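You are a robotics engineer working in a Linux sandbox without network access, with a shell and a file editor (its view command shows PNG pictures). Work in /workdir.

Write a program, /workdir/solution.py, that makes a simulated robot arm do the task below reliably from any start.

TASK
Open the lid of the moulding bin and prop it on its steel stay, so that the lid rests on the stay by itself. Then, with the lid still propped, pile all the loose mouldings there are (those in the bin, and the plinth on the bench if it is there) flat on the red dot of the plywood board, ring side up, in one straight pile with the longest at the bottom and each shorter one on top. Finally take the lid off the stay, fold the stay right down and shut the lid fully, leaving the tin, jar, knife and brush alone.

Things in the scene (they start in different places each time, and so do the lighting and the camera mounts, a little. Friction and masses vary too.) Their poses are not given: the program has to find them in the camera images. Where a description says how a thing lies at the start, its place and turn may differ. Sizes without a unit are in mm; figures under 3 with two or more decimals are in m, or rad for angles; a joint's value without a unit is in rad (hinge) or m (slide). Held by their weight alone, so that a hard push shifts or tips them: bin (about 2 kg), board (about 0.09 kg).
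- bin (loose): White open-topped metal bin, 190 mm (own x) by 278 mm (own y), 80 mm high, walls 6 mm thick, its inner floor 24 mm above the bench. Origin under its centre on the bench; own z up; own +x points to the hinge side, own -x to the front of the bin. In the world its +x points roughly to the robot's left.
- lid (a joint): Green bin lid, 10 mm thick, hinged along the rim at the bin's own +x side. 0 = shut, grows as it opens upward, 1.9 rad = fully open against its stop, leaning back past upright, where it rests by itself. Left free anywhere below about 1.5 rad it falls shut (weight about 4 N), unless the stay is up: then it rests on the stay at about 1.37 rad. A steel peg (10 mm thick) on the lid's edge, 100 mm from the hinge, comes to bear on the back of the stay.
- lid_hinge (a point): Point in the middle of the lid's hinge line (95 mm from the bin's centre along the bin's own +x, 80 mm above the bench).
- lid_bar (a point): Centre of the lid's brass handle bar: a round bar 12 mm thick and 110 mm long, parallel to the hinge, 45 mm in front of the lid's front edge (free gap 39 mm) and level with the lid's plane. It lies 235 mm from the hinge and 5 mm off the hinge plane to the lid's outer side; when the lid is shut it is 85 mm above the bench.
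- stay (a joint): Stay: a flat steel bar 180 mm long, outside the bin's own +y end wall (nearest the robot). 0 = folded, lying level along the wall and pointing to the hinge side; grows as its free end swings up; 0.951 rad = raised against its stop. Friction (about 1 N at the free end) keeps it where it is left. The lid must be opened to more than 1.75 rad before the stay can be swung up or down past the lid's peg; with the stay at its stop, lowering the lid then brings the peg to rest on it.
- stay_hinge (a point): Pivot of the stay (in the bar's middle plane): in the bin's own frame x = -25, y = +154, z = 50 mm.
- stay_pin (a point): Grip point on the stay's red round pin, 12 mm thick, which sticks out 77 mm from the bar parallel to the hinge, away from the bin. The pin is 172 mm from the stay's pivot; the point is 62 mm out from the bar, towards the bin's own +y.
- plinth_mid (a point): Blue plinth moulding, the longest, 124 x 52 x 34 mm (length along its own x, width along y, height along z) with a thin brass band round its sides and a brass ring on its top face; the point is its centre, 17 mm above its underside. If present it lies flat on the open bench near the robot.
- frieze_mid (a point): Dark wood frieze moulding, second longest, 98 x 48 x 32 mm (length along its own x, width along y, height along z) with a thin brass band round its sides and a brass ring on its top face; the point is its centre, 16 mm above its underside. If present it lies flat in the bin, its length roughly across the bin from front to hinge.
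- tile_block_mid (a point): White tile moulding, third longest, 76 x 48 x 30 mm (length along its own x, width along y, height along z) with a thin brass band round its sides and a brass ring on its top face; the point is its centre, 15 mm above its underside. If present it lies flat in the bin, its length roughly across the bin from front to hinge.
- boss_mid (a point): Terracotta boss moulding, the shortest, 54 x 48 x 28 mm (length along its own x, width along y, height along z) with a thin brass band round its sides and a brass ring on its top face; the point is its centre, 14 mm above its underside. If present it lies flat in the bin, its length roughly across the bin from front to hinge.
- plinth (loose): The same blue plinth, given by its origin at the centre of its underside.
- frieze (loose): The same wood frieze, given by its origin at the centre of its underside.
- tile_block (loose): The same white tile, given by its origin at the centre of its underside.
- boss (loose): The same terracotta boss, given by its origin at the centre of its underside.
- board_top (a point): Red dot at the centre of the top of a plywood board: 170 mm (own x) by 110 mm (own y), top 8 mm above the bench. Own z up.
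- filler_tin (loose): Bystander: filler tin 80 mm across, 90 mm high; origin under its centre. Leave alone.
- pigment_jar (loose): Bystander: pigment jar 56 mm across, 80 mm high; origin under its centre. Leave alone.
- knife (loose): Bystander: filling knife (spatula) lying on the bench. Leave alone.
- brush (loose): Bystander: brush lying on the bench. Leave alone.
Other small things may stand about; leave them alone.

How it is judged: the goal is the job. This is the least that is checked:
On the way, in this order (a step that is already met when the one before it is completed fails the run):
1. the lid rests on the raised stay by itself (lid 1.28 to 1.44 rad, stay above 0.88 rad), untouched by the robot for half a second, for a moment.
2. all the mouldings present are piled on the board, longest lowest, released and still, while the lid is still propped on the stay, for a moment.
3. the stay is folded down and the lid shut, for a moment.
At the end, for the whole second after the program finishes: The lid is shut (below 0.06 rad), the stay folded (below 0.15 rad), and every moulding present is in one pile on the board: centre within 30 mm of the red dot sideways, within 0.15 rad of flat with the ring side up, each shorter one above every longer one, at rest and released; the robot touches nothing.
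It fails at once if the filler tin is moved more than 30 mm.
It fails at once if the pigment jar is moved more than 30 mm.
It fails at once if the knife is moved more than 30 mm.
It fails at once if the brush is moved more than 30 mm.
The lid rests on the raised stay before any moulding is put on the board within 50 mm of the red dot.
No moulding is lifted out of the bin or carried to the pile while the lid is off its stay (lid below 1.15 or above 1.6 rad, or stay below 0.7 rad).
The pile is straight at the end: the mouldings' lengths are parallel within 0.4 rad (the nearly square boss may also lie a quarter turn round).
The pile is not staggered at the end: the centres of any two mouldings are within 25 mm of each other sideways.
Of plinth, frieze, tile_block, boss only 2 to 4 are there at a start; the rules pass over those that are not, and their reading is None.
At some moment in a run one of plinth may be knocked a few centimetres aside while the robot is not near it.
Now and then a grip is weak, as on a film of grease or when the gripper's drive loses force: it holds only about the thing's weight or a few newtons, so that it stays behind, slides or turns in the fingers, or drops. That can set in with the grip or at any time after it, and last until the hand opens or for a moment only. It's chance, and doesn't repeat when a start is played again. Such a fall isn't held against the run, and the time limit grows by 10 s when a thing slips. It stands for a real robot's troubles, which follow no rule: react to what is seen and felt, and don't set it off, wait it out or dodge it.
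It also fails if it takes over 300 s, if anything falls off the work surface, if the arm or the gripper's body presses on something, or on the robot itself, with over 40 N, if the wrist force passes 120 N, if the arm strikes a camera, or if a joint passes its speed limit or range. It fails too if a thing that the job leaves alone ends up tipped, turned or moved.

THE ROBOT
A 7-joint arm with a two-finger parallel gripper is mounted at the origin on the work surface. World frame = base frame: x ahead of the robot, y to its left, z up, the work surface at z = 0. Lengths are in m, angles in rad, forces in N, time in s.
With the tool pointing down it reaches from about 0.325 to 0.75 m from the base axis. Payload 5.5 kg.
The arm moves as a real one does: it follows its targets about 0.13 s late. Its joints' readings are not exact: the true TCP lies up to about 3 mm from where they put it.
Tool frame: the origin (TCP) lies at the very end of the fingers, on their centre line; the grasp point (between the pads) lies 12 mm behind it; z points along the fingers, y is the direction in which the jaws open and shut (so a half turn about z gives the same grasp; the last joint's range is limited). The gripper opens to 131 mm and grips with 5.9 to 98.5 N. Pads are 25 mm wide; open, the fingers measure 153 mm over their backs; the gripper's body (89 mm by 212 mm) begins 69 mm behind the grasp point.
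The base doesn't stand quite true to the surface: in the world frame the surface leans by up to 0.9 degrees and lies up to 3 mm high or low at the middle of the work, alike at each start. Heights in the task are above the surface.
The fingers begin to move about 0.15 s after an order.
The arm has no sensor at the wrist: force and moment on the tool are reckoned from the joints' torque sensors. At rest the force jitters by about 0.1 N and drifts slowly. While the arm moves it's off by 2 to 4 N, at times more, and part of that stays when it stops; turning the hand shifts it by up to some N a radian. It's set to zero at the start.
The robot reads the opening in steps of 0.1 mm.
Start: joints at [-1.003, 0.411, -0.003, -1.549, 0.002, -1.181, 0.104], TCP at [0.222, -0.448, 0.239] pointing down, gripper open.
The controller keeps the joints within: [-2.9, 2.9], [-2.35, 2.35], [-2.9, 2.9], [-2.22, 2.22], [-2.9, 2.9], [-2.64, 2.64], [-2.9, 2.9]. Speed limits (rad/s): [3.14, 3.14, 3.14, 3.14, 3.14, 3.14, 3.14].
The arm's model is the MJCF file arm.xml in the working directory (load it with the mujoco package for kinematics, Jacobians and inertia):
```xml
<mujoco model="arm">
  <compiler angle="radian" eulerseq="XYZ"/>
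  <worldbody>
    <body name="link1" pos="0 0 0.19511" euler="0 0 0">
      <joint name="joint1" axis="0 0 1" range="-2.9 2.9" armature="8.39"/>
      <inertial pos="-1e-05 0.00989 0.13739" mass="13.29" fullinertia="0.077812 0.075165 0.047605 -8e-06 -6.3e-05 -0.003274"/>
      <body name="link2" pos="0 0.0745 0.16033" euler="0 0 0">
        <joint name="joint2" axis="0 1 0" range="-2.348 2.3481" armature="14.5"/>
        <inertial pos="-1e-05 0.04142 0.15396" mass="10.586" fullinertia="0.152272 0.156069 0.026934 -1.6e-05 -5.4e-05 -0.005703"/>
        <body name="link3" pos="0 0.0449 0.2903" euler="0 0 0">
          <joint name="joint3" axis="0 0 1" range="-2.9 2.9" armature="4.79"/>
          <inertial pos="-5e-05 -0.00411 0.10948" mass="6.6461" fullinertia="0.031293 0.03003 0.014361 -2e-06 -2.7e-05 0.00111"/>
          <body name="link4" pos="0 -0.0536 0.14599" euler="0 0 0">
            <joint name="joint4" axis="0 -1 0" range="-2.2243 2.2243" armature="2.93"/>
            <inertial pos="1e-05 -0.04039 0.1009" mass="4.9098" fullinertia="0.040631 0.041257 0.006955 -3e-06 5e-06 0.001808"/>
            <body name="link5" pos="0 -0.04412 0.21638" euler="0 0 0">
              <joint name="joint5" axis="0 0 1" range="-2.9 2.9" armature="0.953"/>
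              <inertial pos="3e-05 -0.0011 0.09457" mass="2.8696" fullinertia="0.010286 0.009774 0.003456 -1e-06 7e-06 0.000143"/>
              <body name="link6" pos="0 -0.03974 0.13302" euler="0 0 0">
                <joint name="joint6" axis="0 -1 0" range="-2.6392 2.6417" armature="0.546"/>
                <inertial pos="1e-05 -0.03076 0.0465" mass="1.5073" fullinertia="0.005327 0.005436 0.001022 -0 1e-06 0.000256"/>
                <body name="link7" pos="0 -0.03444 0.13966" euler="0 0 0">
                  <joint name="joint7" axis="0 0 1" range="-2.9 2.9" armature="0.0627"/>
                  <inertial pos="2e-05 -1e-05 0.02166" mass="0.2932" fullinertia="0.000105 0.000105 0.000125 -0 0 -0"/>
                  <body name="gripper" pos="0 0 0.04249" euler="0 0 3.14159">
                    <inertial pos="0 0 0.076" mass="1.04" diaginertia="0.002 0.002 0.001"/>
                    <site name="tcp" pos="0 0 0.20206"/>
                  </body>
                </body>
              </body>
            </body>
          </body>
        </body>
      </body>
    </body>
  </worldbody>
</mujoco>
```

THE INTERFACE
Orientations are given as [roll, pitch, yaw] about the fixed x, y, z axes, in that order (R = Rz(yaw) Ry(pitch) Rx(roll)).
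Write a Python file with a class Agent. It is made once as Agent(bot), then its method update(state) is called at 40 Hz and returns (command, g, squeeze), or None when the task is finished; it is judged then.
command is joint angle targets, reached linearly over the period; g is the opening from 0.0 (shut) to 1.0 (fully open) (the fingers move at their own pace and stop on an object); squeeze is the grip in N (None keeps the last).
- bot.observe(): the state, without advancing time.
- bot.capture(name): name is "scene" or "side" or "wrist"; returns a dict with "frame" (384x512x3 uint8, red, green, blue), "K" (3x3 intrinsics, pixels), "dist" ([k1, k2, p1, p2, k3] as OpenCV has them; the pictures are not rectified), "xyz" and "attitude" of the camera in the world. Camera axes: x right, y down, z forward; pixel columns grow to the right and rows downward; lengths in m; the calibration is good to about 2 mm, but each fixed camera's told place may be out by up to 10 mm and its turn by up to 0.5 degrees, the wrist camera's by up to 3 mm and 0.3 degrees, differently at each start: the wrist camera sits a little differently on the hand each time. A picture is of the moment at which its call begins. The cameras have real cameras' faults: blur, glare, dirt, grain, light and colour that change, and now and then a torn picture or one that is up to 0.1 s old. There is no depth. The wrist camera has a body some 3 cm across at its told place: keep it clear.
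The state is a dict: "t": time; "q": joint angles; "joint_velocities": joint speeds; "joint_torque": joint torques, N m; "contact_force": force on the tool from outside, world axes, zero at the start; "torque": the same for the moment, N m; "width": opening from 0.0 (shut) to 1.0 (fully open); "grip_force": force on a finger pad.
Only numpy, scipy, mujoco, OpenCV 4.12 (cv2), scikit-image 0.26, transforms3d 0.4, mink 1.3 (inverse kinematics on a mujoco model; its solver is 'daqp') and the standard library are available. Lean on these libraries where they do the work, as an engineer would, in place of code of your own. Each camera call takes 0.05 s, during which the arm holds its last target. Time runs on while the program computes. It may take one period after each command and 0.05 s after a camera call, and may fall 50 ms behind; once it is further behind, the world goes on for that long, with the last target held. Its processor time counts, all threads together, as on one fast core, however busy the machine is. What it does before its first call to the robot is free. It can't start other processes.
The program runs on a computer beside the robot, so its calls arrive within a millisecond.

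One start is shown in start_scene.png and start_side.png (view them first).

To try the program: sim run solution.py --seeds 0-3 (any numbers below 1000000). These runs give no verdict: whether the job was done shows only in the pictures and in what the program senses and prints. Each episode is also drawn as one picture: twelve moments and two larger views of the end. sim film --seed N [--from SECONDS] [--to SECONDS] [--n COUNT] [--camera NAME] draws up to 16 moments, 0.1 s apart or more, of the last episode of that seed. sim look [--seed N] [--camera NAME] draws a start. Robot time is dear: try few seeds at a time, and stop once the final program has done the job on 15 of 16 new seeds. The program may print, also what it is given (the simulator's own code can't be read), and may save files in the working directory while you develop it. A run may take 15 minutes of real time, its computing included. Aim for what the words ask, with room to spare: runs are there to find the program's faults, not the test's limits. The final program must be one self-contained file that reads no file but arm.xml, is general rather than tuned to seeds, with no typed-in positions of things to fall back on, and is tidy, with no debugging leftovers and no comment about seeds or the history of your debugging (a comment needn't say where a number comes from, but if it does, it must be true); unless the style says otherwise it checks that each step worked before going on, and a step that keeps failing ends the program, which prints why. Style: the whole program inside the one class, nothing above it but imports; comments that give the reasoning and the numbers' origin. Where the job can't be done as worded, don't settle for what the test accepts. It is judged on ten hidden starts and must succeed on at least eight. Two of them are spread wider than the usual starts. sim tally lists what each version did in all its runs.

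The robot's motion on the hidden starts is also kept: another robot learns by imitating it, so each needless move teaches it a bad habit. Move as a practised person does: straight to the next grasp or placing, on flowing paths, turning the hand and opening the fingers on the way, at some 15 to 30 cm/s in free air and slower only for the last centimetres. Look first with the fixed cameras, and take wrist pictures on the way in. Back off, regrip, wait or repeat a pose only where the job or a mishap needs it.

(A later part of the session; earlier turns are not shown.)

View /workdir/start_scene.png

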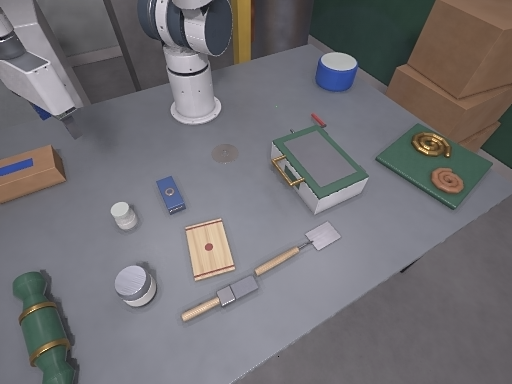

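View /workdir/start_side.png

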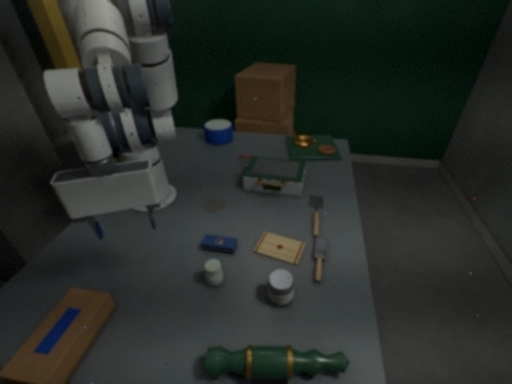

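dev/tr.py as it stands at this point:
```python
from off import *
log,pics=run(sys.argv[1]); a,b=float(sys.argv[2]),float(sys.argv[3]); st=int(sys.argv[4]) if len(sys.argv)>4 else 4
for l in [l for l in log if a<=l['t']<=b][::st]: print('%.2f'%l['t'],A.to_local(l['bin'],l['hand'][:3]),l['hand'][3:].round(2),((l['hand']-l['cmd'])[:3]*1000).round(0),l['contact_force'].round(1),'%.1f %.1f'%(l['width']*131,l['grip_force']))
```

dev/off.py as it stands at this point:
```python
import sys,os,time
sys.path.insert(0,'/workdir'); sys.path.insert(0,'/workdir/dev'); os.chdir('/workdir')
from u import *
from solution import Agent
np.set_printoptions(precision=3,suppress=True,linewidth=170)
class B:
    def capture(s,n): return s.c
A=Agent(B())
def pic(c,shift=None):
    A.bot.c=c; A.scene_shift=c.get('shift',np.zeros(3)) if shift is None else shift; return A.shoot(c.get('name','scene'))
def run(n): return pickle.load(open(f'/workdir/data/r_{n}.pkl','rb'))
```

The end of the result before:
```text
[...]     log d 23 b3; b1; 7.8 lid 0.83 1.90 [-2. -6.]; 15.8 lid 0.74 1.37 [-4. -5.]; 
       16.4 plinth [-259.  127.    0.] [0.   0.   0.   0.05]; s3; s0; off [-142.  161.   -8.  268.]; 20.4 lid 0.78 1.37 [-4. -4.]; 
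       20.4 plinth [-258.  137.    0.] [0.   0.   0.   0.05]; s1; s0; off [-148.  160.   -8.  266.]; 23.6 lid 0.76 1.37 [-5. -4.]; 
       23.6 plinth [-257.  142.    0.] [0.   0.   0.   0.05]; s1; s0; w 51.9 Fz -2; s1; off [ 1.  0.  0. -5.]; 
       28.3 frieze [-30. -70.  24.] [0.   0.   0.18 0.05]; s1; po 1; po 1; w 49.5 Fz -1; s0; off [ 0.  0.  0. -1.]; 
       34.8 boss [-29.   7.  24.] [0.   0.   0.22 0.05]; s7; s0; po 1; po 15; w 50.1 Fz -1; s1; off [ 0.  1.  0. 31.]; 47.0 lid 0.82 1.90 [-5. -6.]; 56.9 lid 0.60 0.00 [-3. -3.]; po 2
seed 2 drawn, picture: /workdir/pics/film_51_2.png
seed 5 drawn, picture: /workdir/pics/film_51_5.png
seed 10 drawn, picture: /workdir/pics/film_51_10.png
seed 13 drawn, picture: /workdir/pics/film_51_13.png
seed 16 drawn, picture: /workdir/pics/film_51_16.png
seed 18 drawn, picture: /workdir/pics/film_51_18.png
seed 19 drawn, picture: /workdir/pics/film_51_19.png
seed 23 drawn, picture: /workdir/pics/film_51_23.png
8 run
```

```bash
cd /workdir; python dev/tr.py d_23 18.7 19.5 2; echo; python dev/tr.py d_23 22.0 22.8 2; echo; python dev/tr.py d_18 19.3 20.1 2; echo; python dev/tr.py d_2 30.2 31 2; python dev/cl.py d_{2,5,10,13,16,18,19,23}; cat > dev/t9.py <<'E'
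from off import *
ims=[]
for n,t in [('d_5',21.4),('d_18',41.8),('d_18',29.3),('d_23',39),('d_2',16.4),('d_10',3.3),('d_10',2.6),('d_2',15.7)]:
    log,pics=run(n)
    P=pics
    if t==29.3: P=[p for p in pics if p['who']=='check_lid']
    if t==39: P=[p for p in pics if p['who']=='pile_offset' and p['t']<42][-1:]
    c=min(P,key=lambda p:abs(p['t']-t)); ims.append(c['frame']); print(n,c['t'],c['who'])
    if c['who']=='sight_moulding':
        pl=c['places']['frieze']; p=pic(c)
        for rs,m in A.find_rings(p,pl[:3]+[0,0,.032],.04):
            view=A.top_view(p,m,40); sl=A.slopes(view)
            rgb=cv2.cvtColor(np.median(view[32:49,30:51:20].reshape(1,-1,3),axis=1)[None]*np.float32([2,1,1]),cv2.COLOR_Lab2RGB).ravel()+.01
            print(rs,m-pl[:3],rgb,np.log(rgb[[0,2]]/rgb[1]),[np.round(A.outline(sl,z),2) for z in A.SIZES.values()])
save('z',mont(ims,4))
E
python dev/t9.py
```

View /workdir/pics/z.png

```text
18.70 [-0.26   0.129  0.031] [ 0.12 -0.   -0.  ] [ 0. -2.  2.] [-4.3  4.4 -0.3] 68.9 0.0
18.75 [-0.26   0.129  0.03 ] [ 0.12 -0.   -0.  ] [ 0. -2.  1.] [-4.4  4.   0.4] 68.9 0.0
18.80 [-0.26   0.129  0.03 ] [ 0.12 -0.   -0.  ] [ 0. -2.  1.] [-3.9  3.7  0.4] 68.9 0.0
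18.85 [-0.26   0.129  0.03 ] [ 0.12 -0.   -0.  ] [ 0. -1.  1.] [-3.7  4.3  0.6] 63.9 0.0
18.90 [-0.26   0.129  0.03 ] [ 0.12 -0.   -0.  ] [ 0. -1.  1.] [-4.   4.1  1.3] 54.6 1.9
18.95 [-0.26   0.129  0.03 ] [ 0.12 -0.   -0.  ] [ 0. -1.  1.] [-4.4  3.8  0.8] 51.9 25.0
19.00 [-0.26   0.129  0.03 ] [ 0.12 -0.   -0.  ] [ 0. -1.  1.] [-4.3  4.   0.2] 51.9 25.0
19.05 [-0.26   0.129  0.03 ] [ 0.12 -0.   -0.  ] [ 0. -1.  0.] [-4.5  4.   1.2] 51.9 25.0
19.10 [-0.26   0.129  0.03 ] [ 0.12 -0.   -0.  ] [ 0. -1. -1.] [-4.5  3.9  1.2] 51.9 25.0
19.15 [-0.259  0.129  0.03 ] [ 0.12 -0.   -0.  ] [ 0. -1. -3.] [-4.1  3.4  1.2] 51.9 25.0
19.20 [-0.259  0.129  0.03 ] [ 0.12 -0.   -0.  ] [ 0. -1. -7.] [-4.1  3.4  0.9] 51.9 25.0
19.25 [-0.259  0.129  0.03 ] [ 0.12 -0.   -0.  ] [  0.  -1. -13.] [-2.3  4.6  0. ] 51.9 25.0
19.30 [-0.258  0.131  0.03 ] [0.12 0.01 0.  ] [ -2.   0. -21.] [-3.8  4.  -2.8] 51.9 25.0
19.35 [-0.257  0.134  0.033] [0.12 0.01 0.  ] [ -5.   1. -29.] [-4.4  4.9 -4.6] 51.9 25.0
19.40 [-0.257  0.135  0.04 ] [0.12 0.01 0.  ] [ -6.   1. -35.] [-4.9  3.8 -4.5] 51.7 25.0
19.45 [-0.257  0.135  0.049] [0.12 0.01 0.  ] [ -6.   0. -38.] [-6.5  3.4 -1.9] 39.7 0.0
19.50 [-0.257  0.134  0.061] [0.12 0.01 0.  ] [ -5.   0. -39.] [-3.3  5.8 -2.2] 16.9 0.0

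22.00 [-0.257  0.136  0.03 ] [ 0.12 -0.    0.  ] [0. 1. 1.] [-4.4  5.9  0.3] 68.9 0.0
22.05 [-0.257  0.135  0.03 ] [ 0.12 -0.    0.  ] [1. 1. 1.] [-4.3  5.4  0.8] 67.3 0.0
22.10 [-0.257  0.135  0.03 ] [ 0.12 -0.   -0.  ] [1. 1. 1.] [-4.3  4.8  0.7] 59.5 0.0
22.15 [-0.257  0.135  0.03 ] [ 0.12 -0.   -0.  ] [1. 1. 1.] [-5.2  5.1  0.8] 51.9 25.0
22.20 [-0.257  0.135  0.03 ] [ 0.12 -0.   -0.  ] [1. 1. 1.] [-5.4  4.9  1.7] 51.9 25.0
22.25 [-0.257  0.135  0.03 ] [ 0.12 -0.   -0.  ] [1. 1. 0.] [-5.2  5.1  2.1] 51.9 25.0
22.30 [-0.257  0.135  0.03 ] [ 0.12 -0.   -0.  ] [ 1.  1. -0.] [-5.2  5.   2.1] 51.9 25.0
22.35 [-0.257  0.135  0.03 ] [ 0.12 -0.   -0.  ] [ 1.  1. -2.] [-5.2  5.2  2. ] 51.9 19.4
22.40 [-0.257  0.135  0.03 ] [ 0.12 -0.    0.  ] [ 1.  1. -5.] [-5.3  6.1  2.1] 51.9 15.7
22.45 [-0.257  0.135  0.03 ] [ 0.12 -0.   -0.  ] [  1.   1. -10.] [-4.8  5.7  0.8] 51.9 15.3
22.50 [-0.257  0.137  0.03 ] [0.12 0.   0.  ] [ -1.   0. -17.] [-2.4  4.5 -1.4] 51.9 15.3
22.55 [-0.256  0.14   0.031] [0.12 0.01 0.  ] [ -4.   1. -25.] [-5.4  5.7 -4. ] 51.9 15.3
22.60 [-0.256  0.142  0.036] [0.12 0.01 0.  ] [ -6.   0. -32.] [-5.1  3.5 -3.3] 51.9 15.3
22.65 [-0.256  0.142  0.045] [0.12 0.01 0.  ] [ -6.   0. -36.] [-6.5  4.5 -4. ] 51.1 14.7
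22.70 [-0.256  0.141  0.055] [0.12 0.01 0.  ] [ -6.   0. -39.] [-5.5  4.5 -2.5] 28.0 0.0
22.75 [-0.257  0.141  0.067] [0.12 0.01 0.  ] [ -5.   0. -39.] [-4.3  5.5 -1.2] 10.0 0.0
22.80 [-0.257  0.14   0.079] [0.12 0.01 0.  ] [ -4.   0. -36.] [-6.3  4.4  0.3] 3.4 0.0

19.30 [-0.397  0.08   0.03 ] [ 0.17  0.   -0.  ] [-0. -1.  1.] [ 0.3 -4.1  1.6] 68.9 0.0
19.35 [-0.397  0.08   0.03 ] [ 0.17 -0.   -0.  ] [ 0. -1.  1.] [ 0.3 -4.4  1.8] 67.3 0.0
19.40 [-0.397  0.08   0.03 ] [ 0.17 -0.   -0.  ] [ 0. -1.  1.] [ 0.4 -4.6  1.5] 59.5 0.0
19.45 [-0.397  0.08   0.03 ] [ 0.17 -0.   -0.  ] [ 0. -1.  1.] [ 1.4 -5.1  2.7] 51.9 25.0
19.50 [-0.397  0.08   0.03 ] [ 0.17 -0.   -0.  ] [ 0. -1.  1.] [ 1.4 -4.4  2.2] 51.9 25.0
19.55 [-0.397  0.08   0.03 ] [ 0.17 -0.   -0.  ] [ 0. -1.  1.] [ 1.2 -5.   1.9] 51.9 25.0
19.60 [-0.397  0.08   0.03 ] [ 0.17 -0.   -0.  ] [ 0. -1. -0.] [ 1.  -4.7  2.6] 51.9 25.0
19.65 [-0.397  0.08   0.03 ] [ 0.17 -0.   -0.  ] [ 0. -1. -1.] [ 0.9 -4.7  3. ] 51.9 15.5
19.70 [-0.397  0.08   0.03 ] [ 0.17 -0.   -0.  ] [ 0. -1. -4.] [ 1.  -4.8  2.4] 51.9 10.4
19.75 [-0.397  0.08   0.03 ] [ 0.17 -0.   -0.  ] [  0.  -1. -10.] [ 1.  -4.8  2.2] 51.9 9.9
19.80 [-0.397  0.081  0.03 ] [0.17 0.   0.  ] [ -1.  -1. -17.] [ 3.4 -3.9  0. ] 51.9 9.9
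19.85 [-0.396  0.084  0.031] [0.17 0.01 0.  ] [ -4.   0. -26.] [ 0.8 -2.6 -1.7] 51.9 9.8
19.90 [-0.395  0.086  0.036] [0.17 0.01 0.01] [ -6.   1. -32.] [ 0.2 -4.  -2.6] 51.9 9.8
19.95 [-0.395  0.086  0.044] [0.17 0.01 0.01] [ -6.   1. -37.] [ 1.5 -1.8 -3. ] 51.6 9.6
20.00 [-0.396  0.085  0.055] [0.17 0.01 0.  ] [ -5.   1. -39.] [ 2.1 -4.4 -1.1] 30.0 0.0
20.05 [-0.396  0.085  0.067] [0.17 0.01 0.  ] [ -5.   0. -39.] [-0.2 -4.   0.1] 10.9 0.0
20.10 [-0.396  0.084  0.079] [0.17 0.01 0.  ] [ -4.   0. -36.] [ 0.7 -2.4 -0.3] 3.9 0.0

30.22 [-0.034  0.003  0.047] [-0.05  0.    0.18] [ 0. -0.  0.] [0.5 1.3 0.2] 65.1 0.0
30.27 [-0.034  0.003  0.048] [-0.05 -0.    0.18] [ 0. -0.  1.] [0.1 1.  0.9] 65.1 0.0
30.32 [-0.034  0.003  0.048] [-0.05 -0.    0.18] [ 0. -0.  1.] [0.1 1.  0.7] 60.0 0.0
30.37 [-0.034  0.003  0.047] [-0.05 -0.    0.18] [ 0. -0.  0.] [0.3 1.4 0.1] 50.5 1.4
30.42 [-0.034  0.003  0.047] [-0.05 -0.    0.18] [ 0. -0.  0.] [-0.   1.   0.2] 49.5 24.5
30.47 [-0.034  0.003  0.047] [-0.05 -0.    0.18] [ 0. -0.  0.] [-0.   0.8 -0.3] 49.5 24.4
30.52 [-0.034  0.003  0.047] [-0.05 -0.    0.18] [ 0. -0.  0.] [-0.   0.9 -0.2] 49.5 24.4
30.57 [-0.034  0.003  0.048] [-0.05 -0.    0.18] [ 0. -0. -1.] [-0.5 -1.6  2.5] 48.9 18.3
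30.62 [-0.034  0.003  0.048] [-0.05 -0.    0.18] [ 1. -0. -3.] [-0.3  0.9  0.6] 48.0 7.5
30.67 [-0.034  0.003  0.047] [-0.05 -0.    0.18] [ 0.  1. -7.] [0.  0.  0.7] 48.0 6.7
30.72 [-0.034  0.003  0.047] [-0.05 -0.    0.18] [  0.   2. -13.] [ 1.1  0.2 -0.1] 48.0 6.6
30.77 [-0.034  0.005  0.048] [-0.05  0.    0.18] [ -1.   3. -22.] [ 2.5  0.5 -0.8] 48.0 6.6
30.82 [-0.034  0.008  0.05 ] [-0.05  0.01  0.18] [ -5.   6. -31.] [ 0.6 -0.5 -4. ] 48.0 6.6
30.87 [-0.034  0.01   0.056] [-0.05  0.02  0.18] [ -6.   9. -37.] [-0.9 -0.1 -2.7] 48.0 6.6
30.92 [-0.034  0.01   0.066] [-0.04  0.01  0.18] [ -5.  13. -38.] [-0.4 -1.7 -2.8] 43.8 0.2
30.97 [-0.036  0.008  0.078] [-0.04  0.01  0.18] [ -3.  17. -35.] [-0.3  0.8  1. ] 20.4 0.0
d_2 body-handle 12@17.7, body-lid 14@17.7, body-stay 17@19.0, body-wall 21@34.2, f-frieze 10@27.1, f-lid 12@4.0, f-tile 7@36.4, f-wall 4@30.2 q4 -1.73 -0.85 q3 0.01
d_5 body-lid 15@19.0, f-frieze 8@27.5, f-lid 12@41.5, f-wall 0@24.8 q4 -1.80 -0.79 q3 0.01
d_10 body-handle 15@25.8, body-lid 16@25.8, f-lid 11@4.4, f-plinth -65@30.3, f-wall 6@26.4 q4 -2.00 -0.81 q3 0.00
d_13 body-handle 17@24.8, body-lid 19@24.8, body-stay 21@26.1, f-lid 12@42.7, f-plinth 11@28.6, f-wall 4@25.4 q4 -1.93 -0.85 q3 0.00
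d_16 body-handle 11@17.7, body-lid 11@26.2, f-lid 12@4.0, f-tile 8@28.8, f-wall 10@25.4 q4 -1.79 -0.71 q3 0.01
d_18 body-handle 15@38.0, body-lid 13@45.2, body-stay 16@46.4, body-wall 16@45.9, f-frieze 5@49.0, f-lid 12@4.2, f-plinth 9@41.8, f-wall 8@28.6 q4 -1.82 -0.67 q3 0.01
d_19 body-handle 16@24.4, body-lid 17@18.0, body-stay 18@25.7, f-lid 12@42.3, f-tile 8@28.0, f-wall 4@24.9 q4 -1.69 -0.85 q3 0.00
d_23 body-handle 12@30.7, body-lid 13@37.5, f-frieze 7@42.0, f-lid 11@4.2, f-plinth 12@34.5, f-wall 10@38.8 q4 -2.00 -0.84 q3 0.02
d_5 21.5167 sight_moulding
0.8531492 [-0.    -0.002  0.032] [0.224 0.174 0.15 ] [ 0.253 -0.143] [array([ 0.43, -0.15]), array([ 0.51, -0.14]), array([0.5 , 1.49]), array([0.64, 1.44])]
0.34124607 [ 0.032 -0.017  0.032] [0.267 0.229 0.192] [ 0.154 -0.176] [array([ 0.4 , -0.39]), array([ 0.49, -0.15]), array([0.59, 1.45]), array([0.54, 1.23])]
0.26879278 [0.03  0.027 0.032] [0.54  0.47  0.389] [ 0.138 -0.189] [array([ 0.32, -1.51]), array([ 0.36, -0.15]), array([ 0.27, -0.31]), array([0.28, 0.76])]
d_18 41.925 sight_moulding
0.8738772 [0.    0.001 0.032] [0.403 0.397 0.399] [0.014 0.003] [array([0.43, 0.07]), array([0.57, 0.11]), array([0.53, 0.12]), array([0.59, 0.14])]
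0.28510204 [-0.011 -0.038  0.032] [0.328 0.335 0.337] [-0.023  0.006] [array([ 0.27, -1.55]), array([0.21, 0.82]), array([ 0.23, -0.19]), array([0.34, 1.14])]
0.2632201 [0.039 0.023 0.032] [0.407 0.4   0.408] [0.018 0.021] [array([0.33, 0.39]), array([ 0.44, -1.44]), array([ 0.36, -1.48]), array([0.33, 0.13])]
d_18 29.275 check_lid
d_23 40.15 pile_offset
d_2 16.4417 take_stock
d_10 3.0667 sight_bin
d_10 3.0667 sight_bin
d_2 15.7417 check_lid
```

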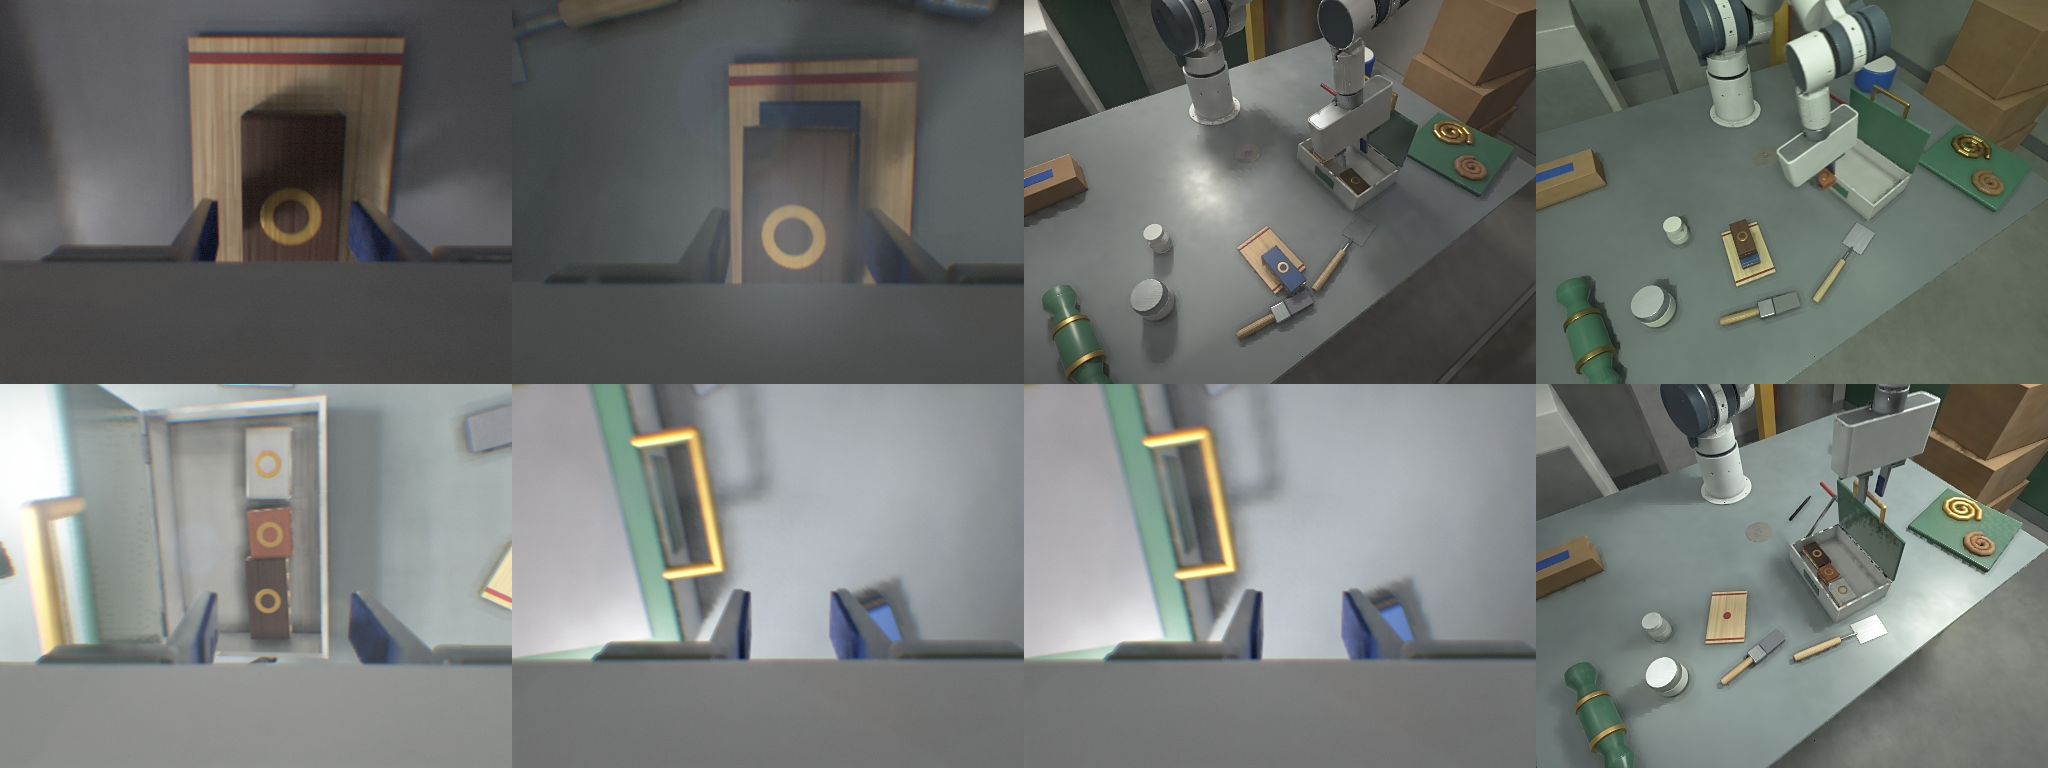

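```bash
cd /workdir; cat > dev/t10.py <<'E'
from off import *
import glob
rows=[]
for f in sorted(glob.glob('data/r_[bcdfgh]_*.pkl')):
    log,pics=pickle.load(open(f,'rb'))
    i=[k for k,p in enumerate(pics) if p['who']=='take_stock']
    if not i or i[0]+1>=len(pics): continue
    i=i[0]; truth=pics[i+1]['places']
    for c in (pics[i],pics[i-1]):
        p=pic(c); A.bin=c['bin']; o=[]
        for rs,m in A.find_rings(p,A.bin[:3]+[0,0,.054],.12):
            t=[n for n,q in truth.items() if np.linalg.norm((q[:3]-m)[:2])<.012]
            view=A.top_view(p,m,40); sl=A.slopes(view)
            rgb=cv2.cvtColor(np.median(view[32:49,30:51:20].reshape(1,-1,3),axis=1)[None]*np.float32([2,1,1]),cv2.COLOR_Lab2RGB).ravel()+.01
            tint=np.log(rgb[[0,2]]/rgb[1]); e=np.array([A.outline(sl,z)[0] for z in A.SIZES.values()])
            ot=np.array([min(np.linalg.norm(tint-s*np.array(A.TINTS[n])) for s in (.4,.7,1)) for n in A.SIZES])
            rel=np.median(view[32:49,30:51:20,0])/np.percentile(view[...,0],75)
            rows.append((c['name'],t[0] if t else 'none',rs,tint,rel,e,rs+e-ot,f[7:-4]))
for r in sorted(rows,key=lambda r:r[:2]):
    if r[1]!='none' or r[6].max()>.8: print(r[0],r[1],'ring %.2f'%r[2],r[3].round(2),'rel %.2f'%r[4],r[5].round(2),r[6].round(2),r[7])
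log,pics=run('d_23'); c=[p for p in pics if p['who']=='pile_offset' and p['t']<42][-1]; A.board=c['board']; A.pile=c['pile']; print(A.find_mouldings(pic(c),A.in_pile(1),.08,['frieze']),A.board,A.find_rings(pic(c),A.in_pile(2)[:3],.08))
E
python dev/t10.py
```

```text
scene boss ring 0.75 [ 0.27 -0.26] rel 0.57 [0.39 0.52 0.55 0.77] [0.5  1.11 0.92 1.35] b_0
scene boss ring 0.37 [ 0.41 -0.25] rel 0.65 [0.52 0.61 0.76 0.84] [0.15 0.76 0.65 1.08] b_20
scene boss ring 0.45 [ 0.39 -0.2 ] rel 0.83 [0.38 0.51 0.68 0.85] [0.14 0.79 0.69 1.19] b_6
scene boss ring 0.74 [ 0.24 -0.19] rel 0.94 [0.45 0.56 0.67 0.89] [0.61 1.2  1.09 1.49] c_17
scene boss ring 0.31 [ 0.14 -0.  ] rel 0.82 [0.33 0.51 0.53 0.71] [0.26 0.76 0.7  0.95] c_21
scene boss ring 0.42 [ 0.39 -0.21] rel 0.66 [0.54 0.52 0.68 0.82] [0.25 0.76 0.66 1.13] c_4
scene boss ring 0.75 [ 0.33 -0.23] rel 0.61 [0.45 0.5  0.66 0.78] [0.53 1.1  1.   1.4 ] c_9
scene boss ring 0.63 [ 0.33 -0.2 ] rel 0.81 [0.43 0.62 0.69 0.89] [0.41 1.12 0.93 1.43] d_10
scene boss ring 0.39 [ 0.34 -0.16] rel 0.63 [0.39 0.54 0.85 0.86] [0.15 0.82 0.86 1.19] d_16
scene boss ring 0.50 [ 0.36 -0.21] rel 0.72 [0.38 0.52 0.63 0.72] [0.19 0.86 0.71 1.11] d_18
scene boss ring 0.42 [ 0.37 -0.24] rel 0.73 [0.49 0.55 0.82 0.9 ] [0.21 0.79 0.81 1.19] d_19
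scene boss ring 0.59 [ 0.35 -0.28] rel 0.63 [0.54 0.44 0.64 0.79] [0.42 0.82 0.79 1.2 ] d_2
scene boss ring 0.46 [ 0.28 -0.32] rel 0.62 [0.47 0.48 0.61 0.84] [0.24 0.73 0.65 1.08] d_23
scene boss ring 0.68 [ 0.33 -0.25] rel 0.77 [0.45 0.59 0.7  0.78] [0.45 1.1  0.97 1.31] d_5
scene frieze ring 0.79 [ 0.2  -0.23] rel 0.50 [0.52 0.72 0.59 0.65] [0.74 1.37 1.07 1.27] b_0
scene frieze ring 0.74 [ 0.27 -0.21] rel 0.36 [0.39 0.85 0.56 0.48] [0.53 1.49 0.97 1.09] b_20
scene frieze ring 0.78 [ 0.14 -0.18] rel 0.59 [0.61 0.77 0.47 0.65] [0.9  1.43 1.03 1.3 ] c_17
scene frieze ring 0.36 [ 0.09 -0.01] rel 0.59 [0.54 0.57 0.4  0.46] [0.56 0.89 0.67 0.69] c_21
scene frieze ring 0.78 [ 0.25 -0.19] rel 0.49 [0.55 0.68 0.46 0.5 ] [0.75 1.37 0.94 1.15] d_13
scene frieze ring 0.68 [ 0.2  -0.21] rel 0.57 [0.33 0.75 0.55 0.45] [0.45 1.3  0.94 0.98] d_18
scene frieze ring 0.84 [ 0.21 -0.28] rel 0.38 [0.63 0.78 0.57 0.63] [0.85 1.44 1.06 1.25] d_2
scene frieze ring 0.62 [ 0.18 -0.32] rel 0.42 [0.57 0.89 0.6  0.46] [0.55 1.27 0.84 0.81] d_23
scene frieze ring 0.76 [ 0.24 -0.33] rel 0.33 [0.42 0.69 0.55 0.58] [0.51 1.23 0.9  1.09] d_5
scene none ring 0.38 [ 0.07 -0.11] rel 1.05 [0.54 0.44 0.63 0.57] [0.52 0.74 0.88 0.82] b_0
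scene none ring 0.33 [ 0.05 -0.05] rel 1.25 [0.34 0.38 0.44 0.64] [0.33 0.66 0.7  0.83] b_6
scene none ring 0.47 [ 0.11 -0.14] rel 0.63 [0.43 0.45 0.41 0.47] [0.45 0.82 0.7  0.82] c_17
scene none ring 0.39 [ 0.12 -0.06] rel 0.93 [0.35 0.48 0.45 0.33] [0.34 0.84 0.7  0.64] c_4
scene none ring 0.40 [-0.01 -0.03] rel 0.84 [0.36 0.41 0.44 0.38] [0.48 0.7  0.81 0.58] d_10
scene none ring 0.38 [ 0.05 -0.05] rel 1.02 [0.43 0.53 0.4  0.45] [0.46 0.86 0.71 0.68] d_5
scene tile ring 0.83 [ 0.02 -0.07] rel 1.02 [0.45 0.57 0.76 0.49] [0.94 1.32 1.52 1.14] b_14
scene tile ring 0.80 [ 0.01 -0.02] rel 1.13 [0.37 0.58 0.89 0.52] [0.89 1.29 1.67 1.13] c_4
scene tile ring 0.57 [ 0.04 -0.07] rel 1.10 [0.44 0.55 0.66 0.59] [0.66 1.05 1.15 0.99] c_9
scene tile ring 0.79 [ 0.03 -0.03] rel 1.04 [0.39 0.56 0.73 0.51] [0.87 1.28 1.48 1.14] d_16
scene tile ring 0.87 [ 0.01 -0.04] rel 1.12 [0.5  0.78 0.95 0.52] [1.06 1.57 1.78 1.21] d_19
scene tile ring 0.76 [-0.02 -0.07] rel 1.05 [0.3  0.5  0.76 0.39] [0.75 1.14 1.44 0.93] d_2
wrist boss ring 0.85 [ 0.36 -0.17] rel 0.64 [0.51 0.66 0.62 0.98] [0.7  1.37 1.07 1.76] b_0
wrist boss ring 0.79 [ 0.37 -0.18] rel 0.63 [0.6  0.68 0.61 0.94] [0.72 1.33 0.99 1.66] b_20
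wrist boss ring 0.83 [ 0.3  -0.09] rel 0.76 [0.54 0.6  0.61 0.96] [0.81 1.37 1.12 1.74] b_6
wrist boss ring 0.92 [ 0.43 -0.28] rel 0.80 [0.72 0.58 0.64 0.97] [0.87 1.25 1.05 1.74] c_17
wrist boss ring 0.88 [ 0.46 -0.21] rel 0.65 [0.62 0.5  0.55 0.97] [0.74 1.13 0.92 1.77] c_21
wrist boss ring 0.89 [ 0.38 -0.2 ] rel 0.68 [0.52 0.52 0.76 0.98] [0.72 1.25 1.23 1.77] c_4
wrist boss ring 0.84 [ 0.31 -0.1 ] rel 0.69 [0.54 0.53 0.64 0.95] [0.8  1.31 1.15 1.75] c_9
wrist boss ring 0.89 [ 0.44 -0.23] rel 0.67 [0.54 0.64 0.72 0.97] [0.67 1.3  1.11 1.75] d_10
wrist boss ring 0.85 [ 0.38 -0.16] rel 0.64 [0.58 0.54 0.74 0.97] [0.76 1.25 1.17 1.75] d_16
wrist boss ring 0.87 [ 0.29 -0.11] rel 0.64 [0.54 0.54 0.63 0.91] [0.84 1.36 1.18 1.71] d_18
wrist boss ring 0.80 [ 0.35 -0.23] rel 0.73 [0.53 0.49 0.78 0.96] [0.65 1.13 1.16 1.63] d_19
wrist boss ring 0.86 [ 0.32 -0.13] rel 0.70 [0.54 0.43 0.65 0.95] [0.8  1.21 1.16 1.77] d_2
wrist boss ring 0.93 [ 0.38 -0.18] rel 0.74 [0.47 0.44 0.66 0.98] [0.72 1.21 1.17 1.82] d_23
wrist boss ring 0.79 [ 0.39 -0.21] rel 0.73 [0.6  0.59 0.77 0.92] [0.68 1.19 1.12 1.59] d_5
wrist frieze ring 0.89 [ 0.2  -0.11] rel 0.53 [0.83 0.81 0.57 0.59] [1.24 1.66 1.24 1.43] b_0
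wrist frieze ring 0.85 [ 0.15 -0.08] rel 0.41 [0.69 0.82 0.43 0.45] [1.12 1.64 1.12 1.25] b_20
wrist frieze ring 0.89 [ 0.23 -0.2 ] rel 0.51 [0.7  0.87 0.48 0.46] [1.01 1.65 1.06 1.2 ] c_17
wrist frieze ring 0.90 [ 0.25 -0.15] rel 0.40 [0.61 0.87 0.5  0.49] [0.96 1.72 1.1  1.28] c_21
wrist frieze ring 0.93 [ 0.21 -0.1 ] rel 0.52 [0.85 0.89 0.57 0.5 ] [1.28 1.78 1.26 1.39] d_13
wrist frieze ring 0.87 [ 0.11 -0.05] rel 0.50 [0.75 0.81 0.5  0.46] [1.24 1.67 1.25 1.24] d_18
wrist frieze ring 0.95 [ 0.1  -0.03] rel 0.55 [0.66 0.78 0.52 0.48] [1.25 1.72 1.37 1.32] d_2
wrist frieze ring 0.90 [ 0.21 -0.09] rel 0.58 [0.78 0.94 0.62 0.53] [1.2  1.81 1.3  1.4 ] d_23
wrist frieze ring 0.84 [ 0.27 -0.16] rel 0.34 [0.77 0.91 0.57 0.52] [1.04 1.69 1.1  1.27] d_5
wrist none ring 0.35 [-0.02 -0.  ] rel 0.80 [0.35 0.59 0.38 0.44] [0.45 0.82 0.71 0.57] b_14
wrist none ring 0.34 [-0.03 -0.01] rel 0.63 [0.38 0.51 0.51 0.43] [0.45 0.71 0.81 0.53] b_14
wrist none ring 0.34 [-0. -0.] rel 1.11 [0.28 0.44 0.48 0.41] [0.35 0.67 0.81 0.53] c_21
wrist none ring 0.39 [-0. -0.] rel 1.34 [0.48 0.36 0.4  0.65] [0.6  0.64 0.79 0.83] c_9
wrist none ring 0.37 [ 0.   -0.01] rel 1.19 [0.47 0.43 0.4  0.65] [0.56 0.7  0.75 0.82] d_10
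wrist none ring 0.36 [-0.01 -0.  ] rel 0.86 [0.27 0.48 0.47 0.44] [0.36 0.72 0.83 0.58] d_10
wrist none ring 0.28 [-0.02  0.03] rel 0.81 [0.42 0.6  0.62 0.49] [0.47 0.75 0.87 0.55] d_16
wrist none ring 0.36 [0.01 0.02] rel 0.78 [0.29 0.48 0.47 0.34] [0.38 0.74 0.81 0.5 ] d_23
wrist tile ring 0.90 [0.   0.03] rel 1.00 [0.57 0.7  0.93 0.53] [1.21 1.48 1.81 1.21] b_14
wrist tile ring 0.83 [-0.03 -0.01] rel 1.08 [0.52 0.73 0.95 0.49] [1.08 1.43 1.74 1.09] c_4
wrist tile ring 0.87 [-0.    0.01] rel 1.06 [0.42 0.7  0.9  0.51] [1.04 1.46 1.76 1.16] c_9
wrist tile ring 0.85 [-0. -0.] rel 1.06 [0.36 0.67 0.89 0.54] [0.93 1.41 1.73 1.18] d_16
wrist tile ring 0.87 [-0.05 -0.03] rel 1.18 [0.47 0.75 0.97 0.59] [1.08 1.48 1.78 1.21] d_19
wrist tile ring 0.83 [-0.   -0.03] rel 1.03 [0.56 0.78 0.89 0.59] [1.1  1.5  1.69 1.21] d_2
[(np.float64(1.370990644128337), 'frieze', array([ 0.607, -0.233,  0.044, -0.147]))] [ 0.621 -0.233  0.002 -0.148] [(np.float32(0.73731697), array([ 0.607, -0.233,  0.076])), (np.float32(0.38532093), array([ 0.686, -0.252,  0.076])), (np.float32(0.34862062), array([ 0.596, -0.193,  0.076])), (np.float32(0.34255332), array([ 0.584, -0.269,  0.076])), (np.float32(0.29639977), array([ 0.697, -0.283,  0.076]))]
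```

```bash
cd /workdir; python - <<'E'
import sys; sys.path.insert(0,'dev')
from off import *
log,pics=run('d_23'); ims=[]
for c in pics:
    if c['t']>34 and c['who']in('pile_offset','sight_moulding'):
        im=c['frame']
        if c['name']=='scene': im=cv2.resize(im[195:291,150:278],None,fx=4,fy=4,interpolation=cv2.INTER_CUBIC)
        im=im.copy(); cv2.putText(im,'%.1f'%c['t'],(5,378),0,.6,(255,255,0),2); ims.append(im)
save('z',mont(ims,4))
E
```

View /workdir/pics/z.png

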